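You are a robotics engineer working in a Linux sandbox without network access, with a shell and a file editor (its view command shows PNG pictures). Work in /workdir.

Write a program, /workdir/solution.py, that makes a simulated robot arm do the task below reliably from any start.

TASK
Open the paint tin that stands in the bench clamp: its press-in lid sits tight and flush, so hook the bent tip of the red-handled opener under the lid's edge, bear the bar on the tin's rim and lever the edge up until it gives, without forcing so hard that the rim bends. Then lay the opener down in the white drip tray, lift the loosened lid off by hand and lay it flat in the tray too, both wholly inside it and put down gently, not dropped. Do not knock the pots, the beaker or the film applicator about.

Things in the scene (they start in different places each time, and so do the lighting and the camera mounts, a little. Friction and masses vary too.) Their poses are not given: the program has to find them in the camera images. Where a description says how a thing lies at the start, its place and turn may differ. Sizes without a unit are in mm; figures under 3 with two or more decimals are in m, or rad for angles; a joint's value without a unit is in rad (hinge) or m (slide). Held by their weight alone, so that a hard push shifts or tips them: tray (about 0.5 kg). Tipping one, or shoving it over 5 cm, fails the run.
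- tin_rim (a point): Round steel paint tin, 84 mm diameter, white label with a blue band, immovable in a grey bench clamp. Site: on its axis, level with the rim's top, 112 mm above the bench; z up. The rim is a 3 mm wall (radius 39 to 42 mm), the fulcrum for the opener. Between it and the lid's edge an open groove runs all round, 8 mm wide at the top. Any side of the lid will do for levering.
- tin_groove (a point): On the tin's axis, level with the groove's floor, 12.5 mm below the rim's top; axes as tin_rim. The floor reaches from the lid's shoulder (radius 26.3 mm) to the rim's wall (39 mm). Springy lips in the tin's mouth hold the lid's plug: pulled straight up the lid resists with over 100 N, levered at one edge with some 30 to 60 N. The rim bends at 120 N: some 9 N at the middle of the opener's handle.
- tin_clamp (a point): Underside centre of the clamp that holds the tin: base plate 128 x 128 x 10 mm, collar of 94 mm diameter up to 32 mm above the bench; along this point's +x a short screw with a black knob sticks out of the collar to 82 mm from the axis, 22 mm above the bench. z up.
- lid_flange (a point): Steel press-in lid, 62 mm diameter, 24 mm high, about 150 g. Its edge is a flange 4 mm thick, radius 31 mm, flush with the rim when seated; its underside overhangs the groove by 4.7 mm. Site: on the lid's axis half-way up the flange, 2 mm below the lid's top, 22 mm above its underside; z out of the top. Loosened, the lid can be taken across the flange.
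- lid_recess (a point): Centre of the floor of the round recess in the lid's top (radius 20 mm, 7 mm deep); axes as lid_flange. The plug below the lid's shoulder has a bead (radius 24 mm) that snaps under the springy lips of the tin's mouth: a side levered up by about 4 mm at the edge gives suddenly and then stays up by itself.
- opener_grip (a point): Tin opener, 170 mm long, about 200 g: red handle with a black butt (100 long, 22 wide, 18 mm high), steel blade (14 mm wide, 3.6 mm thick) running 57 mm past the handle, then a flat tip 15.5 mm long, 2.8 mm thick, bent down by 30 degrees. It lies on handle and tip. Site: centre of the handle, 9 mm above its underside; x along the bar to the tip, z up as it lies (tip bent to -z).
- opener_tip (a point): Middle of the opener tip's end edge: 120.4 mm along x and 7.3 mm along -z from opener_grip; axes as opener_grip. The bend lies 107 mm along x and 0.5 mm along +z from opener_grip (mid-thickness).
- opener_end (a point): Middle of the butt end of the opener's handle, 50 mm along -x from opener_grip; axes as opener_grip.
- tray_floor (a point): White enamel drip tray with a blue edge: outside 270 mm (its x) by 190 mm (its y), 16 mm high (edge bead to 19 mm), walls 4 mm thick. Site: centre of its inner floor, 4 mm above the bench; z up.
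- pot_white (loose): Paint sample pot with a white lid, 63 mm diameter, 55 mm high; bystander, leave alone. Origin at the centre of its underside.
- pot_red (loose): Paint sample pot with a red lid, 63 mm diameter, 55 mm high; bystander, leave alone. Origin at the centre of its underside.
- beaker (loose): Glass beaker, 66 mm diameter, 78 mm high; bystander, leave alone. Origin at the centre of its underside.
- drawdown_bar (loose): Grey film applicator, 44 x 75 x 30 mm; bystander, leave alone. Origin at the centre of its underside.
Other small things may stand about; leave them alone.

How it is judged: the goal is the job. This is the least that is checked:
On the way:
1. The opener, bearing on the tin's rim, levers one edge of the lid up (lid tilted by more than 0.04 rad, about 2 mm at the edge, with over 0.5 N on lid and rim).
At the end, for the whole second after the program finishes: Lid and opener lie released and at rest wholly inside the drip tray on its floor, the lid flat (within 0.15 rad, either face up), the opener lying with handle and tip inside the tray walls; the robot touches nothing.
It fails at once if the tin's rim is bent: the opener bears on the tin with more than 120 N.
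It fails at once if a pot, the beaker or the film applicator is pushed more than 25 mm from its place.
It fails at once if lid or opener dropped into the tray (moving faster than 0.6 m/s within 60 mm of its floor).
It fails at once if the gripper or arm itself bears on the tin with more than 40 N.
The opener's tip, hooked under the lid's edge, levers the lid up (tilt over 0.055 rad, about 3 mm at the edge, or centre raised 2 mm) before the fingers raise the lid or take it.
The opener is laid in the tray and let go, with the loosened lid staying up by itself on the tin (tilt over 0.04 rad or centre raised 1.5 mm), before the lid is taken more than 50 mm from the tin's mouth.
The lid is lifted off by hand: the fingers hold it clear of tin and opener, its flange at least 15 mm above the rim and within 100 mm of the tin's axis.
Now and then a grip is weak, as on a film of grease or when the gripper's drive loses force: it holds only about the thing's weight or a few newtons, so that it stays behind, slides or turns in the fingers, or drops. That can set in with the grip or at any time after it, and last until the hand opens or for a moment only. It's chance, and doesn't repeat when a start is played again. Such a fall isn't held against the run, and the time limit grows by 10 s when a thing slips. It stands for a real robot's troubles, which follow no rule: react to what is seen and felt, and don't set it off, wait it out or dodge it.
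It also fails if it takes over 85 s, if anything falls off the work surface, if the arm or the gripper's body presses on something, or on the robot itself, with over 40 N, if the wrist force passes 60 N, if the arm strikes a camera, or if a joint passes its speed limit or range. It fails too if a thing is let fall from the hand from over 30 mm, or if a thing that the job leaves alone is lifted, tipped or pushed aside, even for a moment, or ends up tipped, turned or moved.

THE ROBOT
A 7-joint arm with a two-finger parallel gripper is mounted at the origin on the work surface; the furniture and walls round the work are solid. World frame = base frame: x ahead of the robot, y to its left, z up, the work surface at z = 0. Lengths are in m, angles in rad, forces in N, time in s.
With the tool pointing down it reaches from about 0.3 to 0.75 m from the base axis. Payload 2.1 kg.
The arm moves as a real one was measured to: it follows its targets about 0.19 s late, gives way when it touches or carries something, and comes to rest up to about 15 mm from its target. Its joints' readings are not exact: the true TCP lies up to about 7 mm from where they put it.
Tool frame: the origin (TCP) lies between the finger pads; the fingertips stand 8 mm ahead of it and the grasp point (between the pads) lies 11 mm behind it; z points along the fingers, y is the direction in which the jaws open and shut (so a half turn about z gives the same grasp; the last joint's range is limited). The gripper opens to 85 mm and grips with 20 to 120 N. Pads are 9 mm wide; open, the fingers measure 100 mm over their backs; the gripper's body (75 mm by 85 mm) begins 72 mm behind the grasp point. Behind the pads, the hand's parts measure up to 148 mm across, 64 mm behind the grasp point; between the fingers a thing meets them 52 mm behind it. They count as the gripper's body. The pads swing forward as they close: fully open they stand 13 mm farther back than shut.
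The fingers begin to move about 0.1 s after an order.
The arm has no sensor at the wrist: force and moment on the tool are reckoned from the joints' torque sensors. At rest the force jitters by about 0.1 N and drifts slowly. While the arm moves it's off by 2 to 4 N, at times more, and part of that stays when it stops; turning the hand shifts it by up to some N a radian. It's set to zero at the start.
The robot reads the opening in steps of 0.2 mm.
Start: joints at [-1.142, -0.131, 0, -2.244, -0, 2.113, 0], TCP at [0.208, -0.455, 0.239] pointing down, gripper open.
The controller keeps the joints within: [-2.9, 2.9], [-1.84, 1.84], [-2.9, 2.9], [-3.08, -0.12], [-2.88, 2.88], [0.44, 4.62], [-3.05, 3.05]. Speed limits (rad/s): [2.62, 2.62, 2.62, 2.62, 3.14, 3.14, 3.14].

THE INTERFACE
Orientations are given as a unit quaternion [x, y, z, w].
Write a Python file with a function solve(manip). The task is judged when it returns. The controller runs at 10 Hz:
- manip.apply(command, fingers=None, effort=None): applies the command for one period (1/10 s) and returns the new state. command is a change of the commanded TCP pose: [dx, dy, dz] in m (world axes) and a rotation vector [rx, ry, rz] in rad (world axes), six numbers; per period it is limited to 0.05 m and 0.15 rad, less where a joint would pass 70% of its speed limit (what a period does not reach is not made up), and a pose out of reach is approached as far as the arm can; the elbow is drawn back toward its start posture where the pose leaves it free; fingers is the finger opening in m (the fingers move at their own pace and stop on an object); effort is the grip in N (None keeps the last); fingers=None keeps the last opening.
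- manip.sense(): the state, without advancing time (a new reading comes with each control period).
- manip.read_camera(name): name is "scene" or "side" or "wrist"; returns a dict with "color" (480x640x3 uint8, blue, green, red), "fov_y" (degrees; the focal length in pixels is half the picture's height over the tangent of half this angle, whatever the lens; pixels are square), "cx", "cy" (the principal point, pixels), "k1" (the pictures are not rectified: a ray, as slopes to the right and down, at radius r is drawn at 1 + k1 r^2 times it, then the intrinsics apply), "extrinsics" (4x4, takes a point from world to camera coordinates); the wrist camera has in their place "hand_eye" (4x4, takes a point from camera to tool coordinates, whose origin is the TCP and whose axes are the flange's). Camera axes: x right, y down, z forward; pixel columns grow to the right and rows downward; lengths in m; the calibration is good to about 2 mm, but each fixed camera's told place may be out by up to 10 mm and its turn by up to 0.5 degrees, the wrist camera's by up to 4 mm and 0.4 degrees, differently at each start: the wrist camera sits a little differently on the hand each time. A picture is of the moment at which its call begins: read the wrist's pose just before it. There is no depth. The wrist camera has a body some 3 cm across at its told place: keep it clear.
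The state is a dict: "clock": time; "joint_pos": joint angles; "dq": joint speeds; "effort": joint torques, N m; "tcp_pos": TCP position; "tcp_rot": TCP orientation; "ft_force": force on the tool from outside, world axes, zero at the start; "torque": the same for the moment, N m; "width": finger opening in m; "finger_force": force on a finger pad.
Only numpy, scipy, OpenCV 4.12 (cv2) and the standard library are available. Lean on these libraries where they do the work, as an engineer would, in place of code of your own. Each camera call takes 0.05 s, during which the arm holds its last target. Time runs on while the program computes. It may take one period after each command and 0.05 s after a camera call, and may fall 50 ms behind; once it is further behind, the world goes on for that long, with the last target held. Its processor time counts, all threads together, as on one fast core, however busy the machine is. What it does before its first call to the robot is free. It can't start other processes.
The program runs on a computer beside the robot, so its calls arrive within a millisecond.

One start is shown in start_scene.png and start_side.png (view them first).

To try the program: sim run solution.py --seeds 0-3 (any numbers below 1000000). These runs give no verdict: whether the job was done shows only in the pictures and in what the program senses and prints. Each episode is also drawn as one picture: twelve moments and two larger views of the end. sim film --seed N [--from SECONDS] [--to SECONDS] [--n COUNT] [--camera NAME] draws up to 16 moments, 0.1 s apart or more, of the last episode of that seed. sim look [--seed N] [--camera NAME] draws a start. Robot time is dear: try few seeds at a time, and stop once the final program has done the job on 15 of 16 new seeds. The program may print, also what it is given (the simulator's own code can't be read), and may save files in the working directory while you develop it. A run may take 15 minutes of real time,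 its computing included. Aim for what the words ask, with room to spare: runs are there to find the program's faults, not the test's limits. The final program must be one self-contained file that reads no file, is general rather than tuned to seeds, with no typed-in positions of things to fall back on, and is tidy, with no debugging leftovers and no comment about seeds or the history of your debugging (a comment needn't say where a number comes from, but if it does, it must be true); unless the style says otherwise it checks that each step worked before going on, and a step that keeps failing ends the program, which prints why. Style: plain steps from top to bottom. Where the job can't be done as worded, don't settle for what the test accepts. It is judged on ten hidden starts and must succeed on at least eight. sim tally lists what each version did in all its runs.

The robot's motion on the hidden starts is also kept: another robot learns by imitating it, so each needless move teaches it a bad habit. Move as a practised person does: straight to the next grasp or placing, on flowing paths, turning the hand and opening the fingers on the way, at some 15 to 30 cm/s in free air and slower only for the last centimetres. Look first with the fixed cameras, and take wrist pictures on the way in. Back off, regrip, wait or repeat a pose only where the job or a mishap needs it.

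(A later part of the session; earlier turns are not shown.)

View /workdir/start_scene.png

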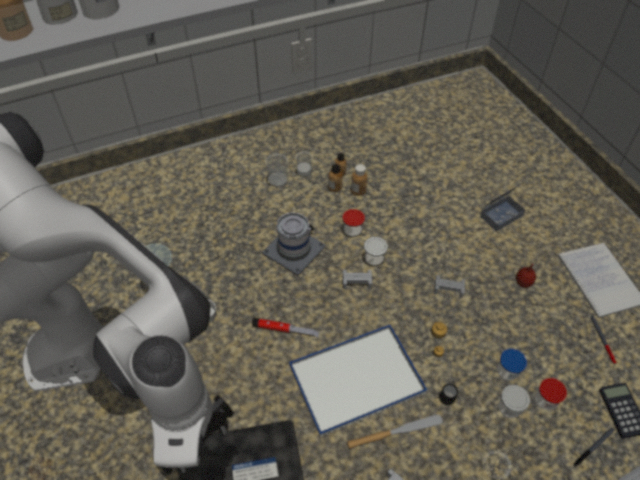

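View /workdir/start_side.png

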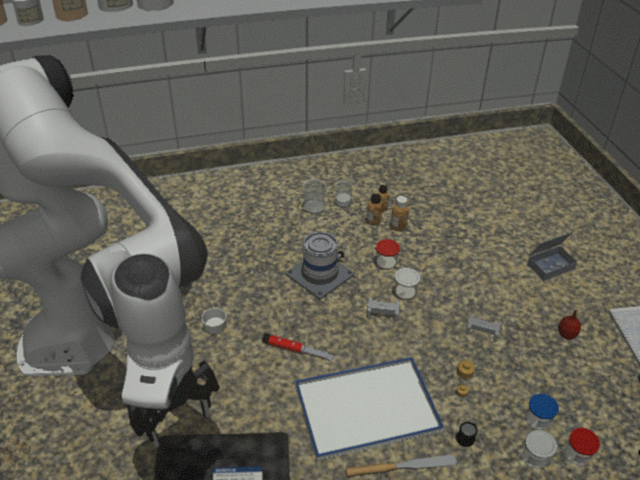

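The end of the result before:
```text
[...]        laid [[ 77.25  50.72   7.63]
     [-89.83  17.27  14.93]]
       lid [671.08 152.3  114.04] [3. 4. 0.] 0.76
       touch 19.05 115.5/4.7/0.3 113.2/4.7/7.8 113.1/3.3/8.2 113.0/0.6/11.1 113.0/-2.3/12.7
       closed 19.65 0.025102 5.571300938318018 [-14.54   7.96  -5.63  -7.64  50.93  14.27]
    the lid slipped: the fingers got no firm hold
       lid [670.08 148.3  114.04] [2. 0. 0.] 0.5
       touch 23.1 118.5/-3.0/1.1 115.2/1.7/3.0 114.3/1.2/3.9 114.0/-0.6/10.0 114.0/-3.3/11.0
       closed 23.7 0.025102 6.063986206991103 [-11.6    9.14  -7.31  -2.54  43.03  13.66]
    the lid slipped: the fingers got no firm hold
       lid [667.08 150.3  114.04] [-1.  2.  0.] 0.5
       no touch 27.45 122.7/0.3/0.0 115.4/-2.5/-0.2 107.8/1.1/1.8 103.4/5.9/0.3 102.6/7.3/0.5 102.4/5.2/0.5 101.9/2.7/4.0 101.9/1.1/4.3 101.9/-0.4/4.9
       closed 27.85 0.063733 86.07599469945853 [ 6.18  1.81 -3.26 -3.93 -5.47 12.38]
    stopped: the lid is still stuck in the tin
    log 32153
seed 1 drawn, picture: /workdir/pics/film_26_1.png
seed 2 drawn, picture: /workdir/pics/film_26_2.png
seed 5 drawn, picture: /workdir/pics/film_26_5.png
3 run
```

```bash
cd /workdir; python3 - <<'E'
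import pickle,cv2,numpy as np
ims=[]
for k,t0,t1,box in((55675,8.5,13,(0,200)),(60649,16.5,28,None),(32153,12.5,27,None)):
    log,pics=pickle.load(open(f'd/run_{k}.pkl','rb'));W=[p for p in pics if p[0]=='wrist' and t0<p[1]['clock']<t1][:5];row=[]
    for p in W:
        y=0 if p[1]['width']<.03 else 110
        im=cv2.resize(p[2]['color'][y:y+200,220:420],None,fx=2,fy=2,interpolation=cv2.INTER_CUBIC);cv2.putText(im,'%.1f'%p[1]['clock'],(5,390),0,.7,(0,255,0),2);row.append(im)
    while len(row)<5: row.append(row[0]*0)
    ims.append(np.hstack(row))
cv2.imwrite('m.png',np.vstack(ims))
E
for p in 55675:e 60649:f 32153:g; do cp d/run_${p%:*}.pkl d/run_${p#*:}.pkl; done
sed -i "s/L={k:prep(k) for k in 'ab'}/L={k:prep(k) for k in 'befg'}/; s/^res=lambda.*/res=lambda p:np.r_[run(p,'b',SB)[0],run(p,'e',((0,3.3,0),(4.5,7.6,1),(12.3,16.5,1)))[0],run(p,'f',((0,4.3,0),(5.8,12,1),(17,19.2,1),(20.5,23.1,0)))[0],run(p,'g',((0,3.4,0),(4.6,7.9,1),(12.8,14.7,1),(16,18.5,0)))[0]]/; s#p0=np.load('d/p.npy')\[:19\];p0=np.r_\[p0,2\]#p0=np.load('d/p2.npy')#; s#save('d/p2.npy'#save('d/p3.npy'#; /^np.set_printoptions(precision=0)/,\$d" fit2.py; OMP_NUM_THREADS=1 python3 fit2.py
```

View /workdir/m.png

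```text
[1.004 1.005 1.231 1.354 1.058 1.268 0.038 1.273 0.897 0.745 1.204 1.306 0.689 0.527 0.064 0.1   0.078 0.    0.063 4.447] [3.53  2.002 2.947 3.017 2.259 2.625 0.384 0.23  0.347 0.401 0.596 0.296 0.544] [3.455 2.081 2.753 3.332 2.448 3.072 0.613 0.244 0.643 0.433 0.678 0.332 0.612]
```

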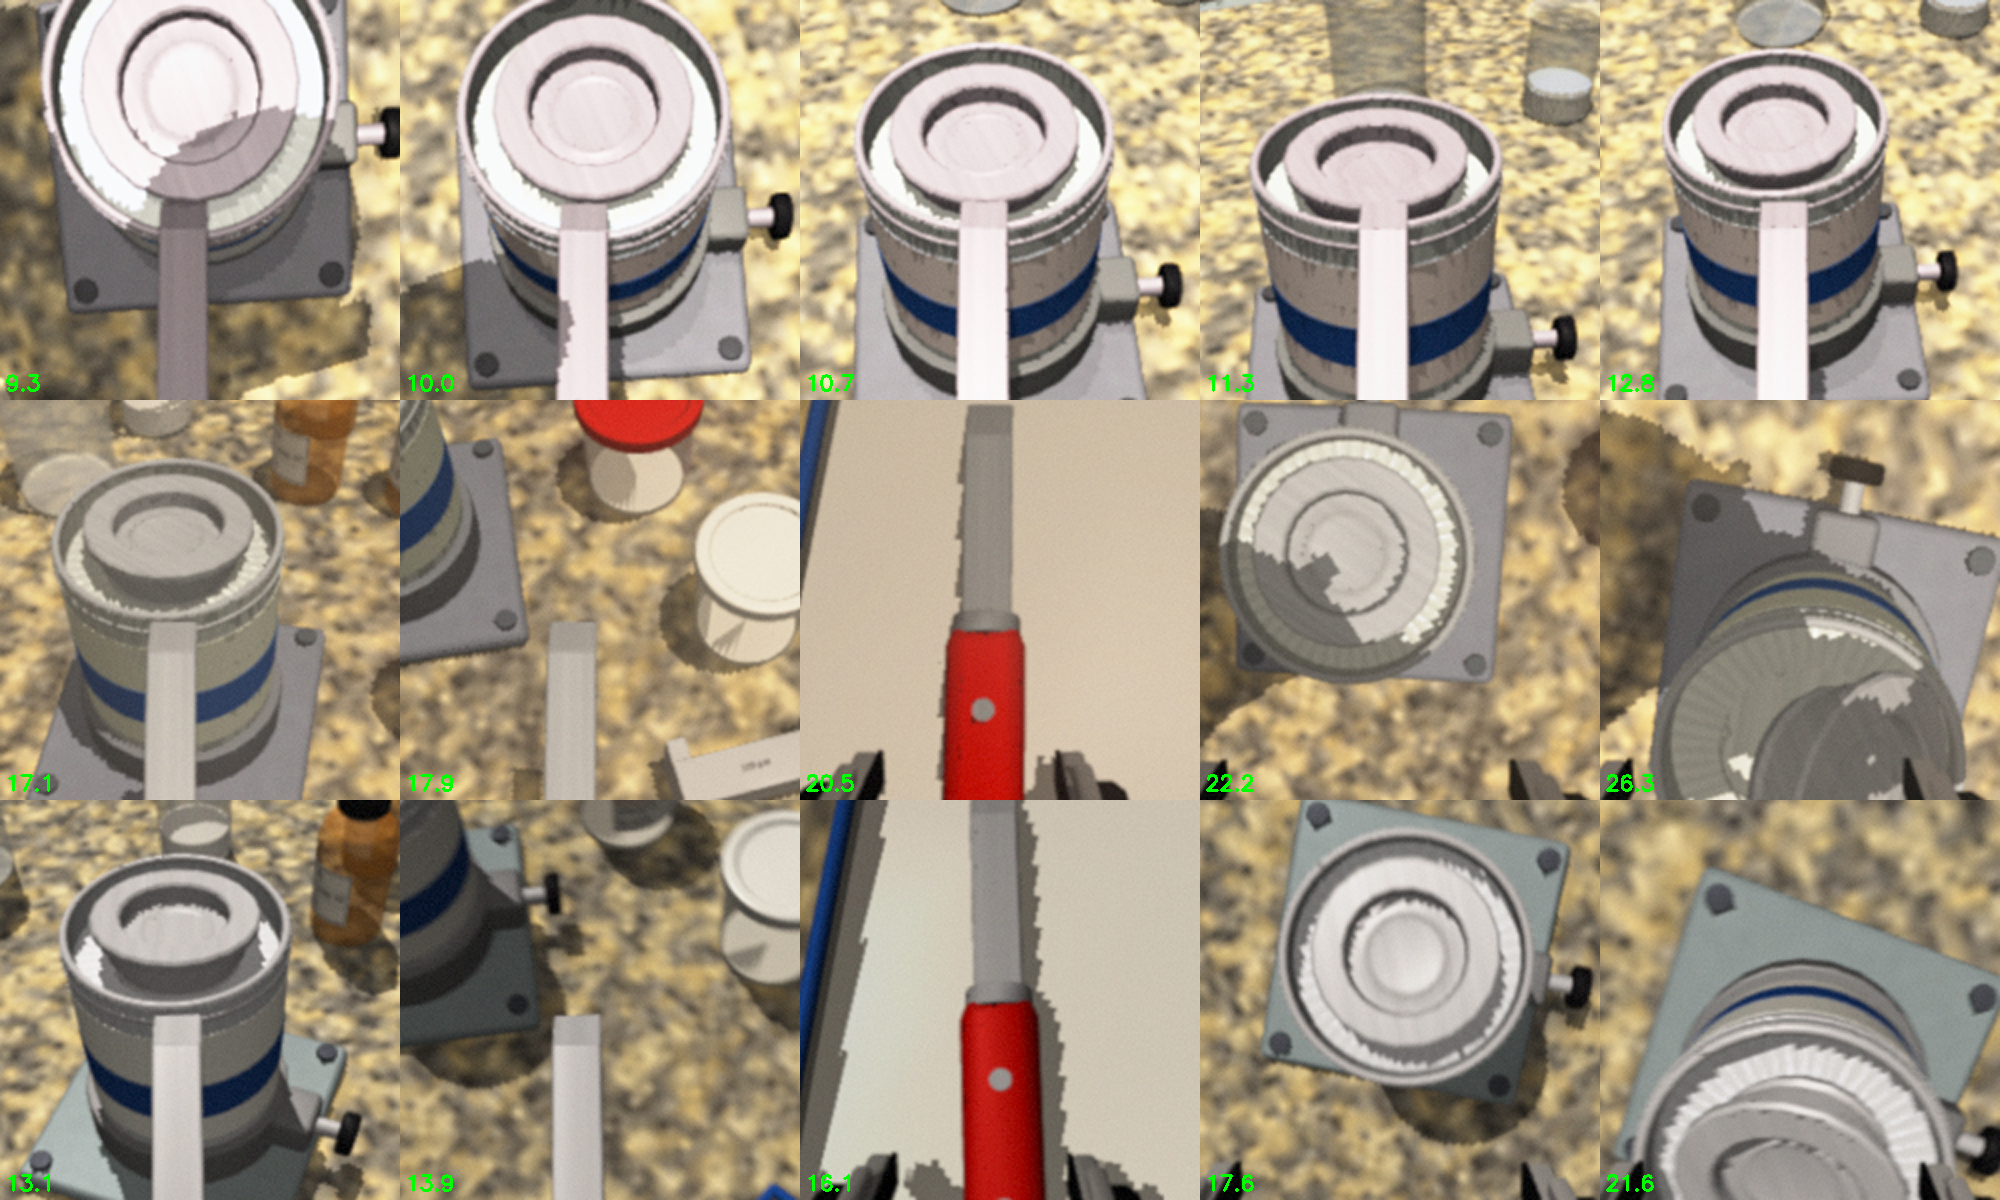

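```bash
cd /workdir; sed -i '/^SA=/,$d' fit2.py; cat >> fit2.py <<'E'
SEG=dict(e=((0,3.3,0),(4.5,7.6,1),(12.3,16.5,1)),f=((0,4.3,0),(5.8,12,1),(17,19.2,1),(20.5,23.1,0)),g=((0,3.4,0),(4.6,7.9,1),(12.8,14.7,1),(16,18.5,0)))
from multiprocessing import Pool
def job(k):
    p0=np.load('d/p2.npy');res=lambda p:run(p,k,SEG[k])[0]
    r=least_squares(res,p0,diff_step=2e-2,x_scale=np.maximum(np.abs(p0),.02),bounds=(np.r_[[0]*15,.005,0,-1,-1,0],np.r_[[50]*15,.101,1,1,1,9]),max_nfev=25,loss='soft_l1')
    np.save(f'd/p_{k}.npy',r.x);return k,r.x,r.fun.reshape(-1,13).std(0),run(r.x,k,SEG[k])[1]
np.set_printoptions(precision=2)
for k,x,s,O in Pool(3).map(job,'efg'):
    print(k,x,s)
    if k!='e':
      print(' '.join('%.1f:%.0f'%(t,np.linalg.norm(e[:3])*1000) for t,v,V,e in O[::2]))
E
OMP_NUM_THREADS=1 python3 fit2.py
```

```text
e [0.65 0.96 1.38 0.87 1.   1.39 0.03 2.45 1.19 0.1  0.81 1.45 0.58 0.9  0.05 0.1  0.07 0.   0.05 4.08] [1.56 2.31 1.15 2.25 1.34 1.79 0.33 0.11 0.26 0.12 0.11 0.19 0.25]
f [1.28 1.03 1.29 1.68 1.08 1.41 0.08 1.07 1.08 0.94 0.92 1.46 0.8  0.52 0.06 0.1  0.07 0.   0.06 4.3 ] [1.05 0.8  1.8  1.03 0.94 0.42 0.06 0.08 0.07 0.06 0.04 0.08 0.04]
0.3:0 0.5:1 0.7:3 0.9:3 1.1:3 1.3:3 1.5:2 1.7:3 1.9:3 2.1:3 2.3:4 2.5:4 2.8:3 3.0:4 3.2:4 3.4:4 3.6:4 3.9:2 4.0:2 4.3:3 6.0:1 6.2:0 6.5:3 6.7:2 6.9:2 7.1:2 7.3:2 7.5:2 7.7:3 7.9:4 8.1:3 8.3:2 8.5:2 8.7:2 8.9:1 9.1:2 9.3:1 9.5:1 9.8:1 9.9:1 10.2:1 10.4:1 10.6:1 10.8:1 11.0:1 11.2:1 11.4:1 11.6:2 11.8:1 12.0:1 17.2:2 17.4:2 17.6:3 17.9:2 18.1:2 18.3:1 18.5:2 18.7:1 18.9:1 19.1:1 20.6:3 20.9:7 21.1:4 21.2:3 21.4:4 21.6:4 21.9:4 22.1:4 22.2:4 22.5:4 22.7:3 22.9:3 23.1:4
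g [0.71 1.18 1.02 0.91 1.37 1.23 0.03 1.62 1.4  1.42 1.87 1.14 0.51 0.32 0.06 0.1  0.12 0.02 0.06 6.65] [4.94 2.44 3.92 2.71 3.71 2.88 0.27 0.3  0.26 0.38 1.05 0.22 0.9 ]
0.3:0 0.5:4 0.7:6 0.9:7 1.1:6 1.3:6 1.5:6 1.7:6 1.9:6 2.1:5 2.4:8 2.6:6 2.8:7 3.0:6 3.2:6 3.5:7 4.9:3 5.1:5 5.3:7 5.6:19 5.8:10 6.0:6 6.2:6 6.5:6 6.7:6 6.8:6 7.0:6 7.2:6 7.5:7 7.7:6 7.8:6 12.9:2 13.2:8 13.4:9 13.6:8 13.8:7 14.1:7 14.2:6 14.4:8 14.7:6 16.2:15 16.4:23 16.6:15 16.8:12 17.0:12 17.2:14 17.4:14 17.6:13 17.9:12 18.1:11 18.2:10 18.4:9
```

```bash
cd /workdir; cat > t.py <<'E'
from fit2 import *
np.set_printoptions(precision=2)
for k in 'efg':
    q0,Ps,Q,V,T,Ds,_=L[k];q=q0;lim=np.array([2.62]*4+[3.14]*3)*.07;o=[]
    for P,t,qq in zip(Ps,T,Q):
        n=ik(q,P,q0,np.array([0,.065,.07,.065,.065,.065,0]));r=np.abs(n-q)/lim;q=n
        if r.max()>.85: o.append('%.1f:j%d %.2f'%(t,r.argmax()+1,r.max()))
    print(k,o,'\n',Q.min(0),Q.max(0))
q0,Ps,Q,V,T,Ds,_=L['g'];log=load('g')[0]
for i in range(0,175,3):
    print('%.1f'%T[i],Q[i],twist(Ps[i],fk(Q[i]+.19*V[i])[0])*1000)
E
python3 t.py
```

```text
Still running in the background as job /tmp/bash_jobs.1000/71fae85b1f72 (pid 2013).
```

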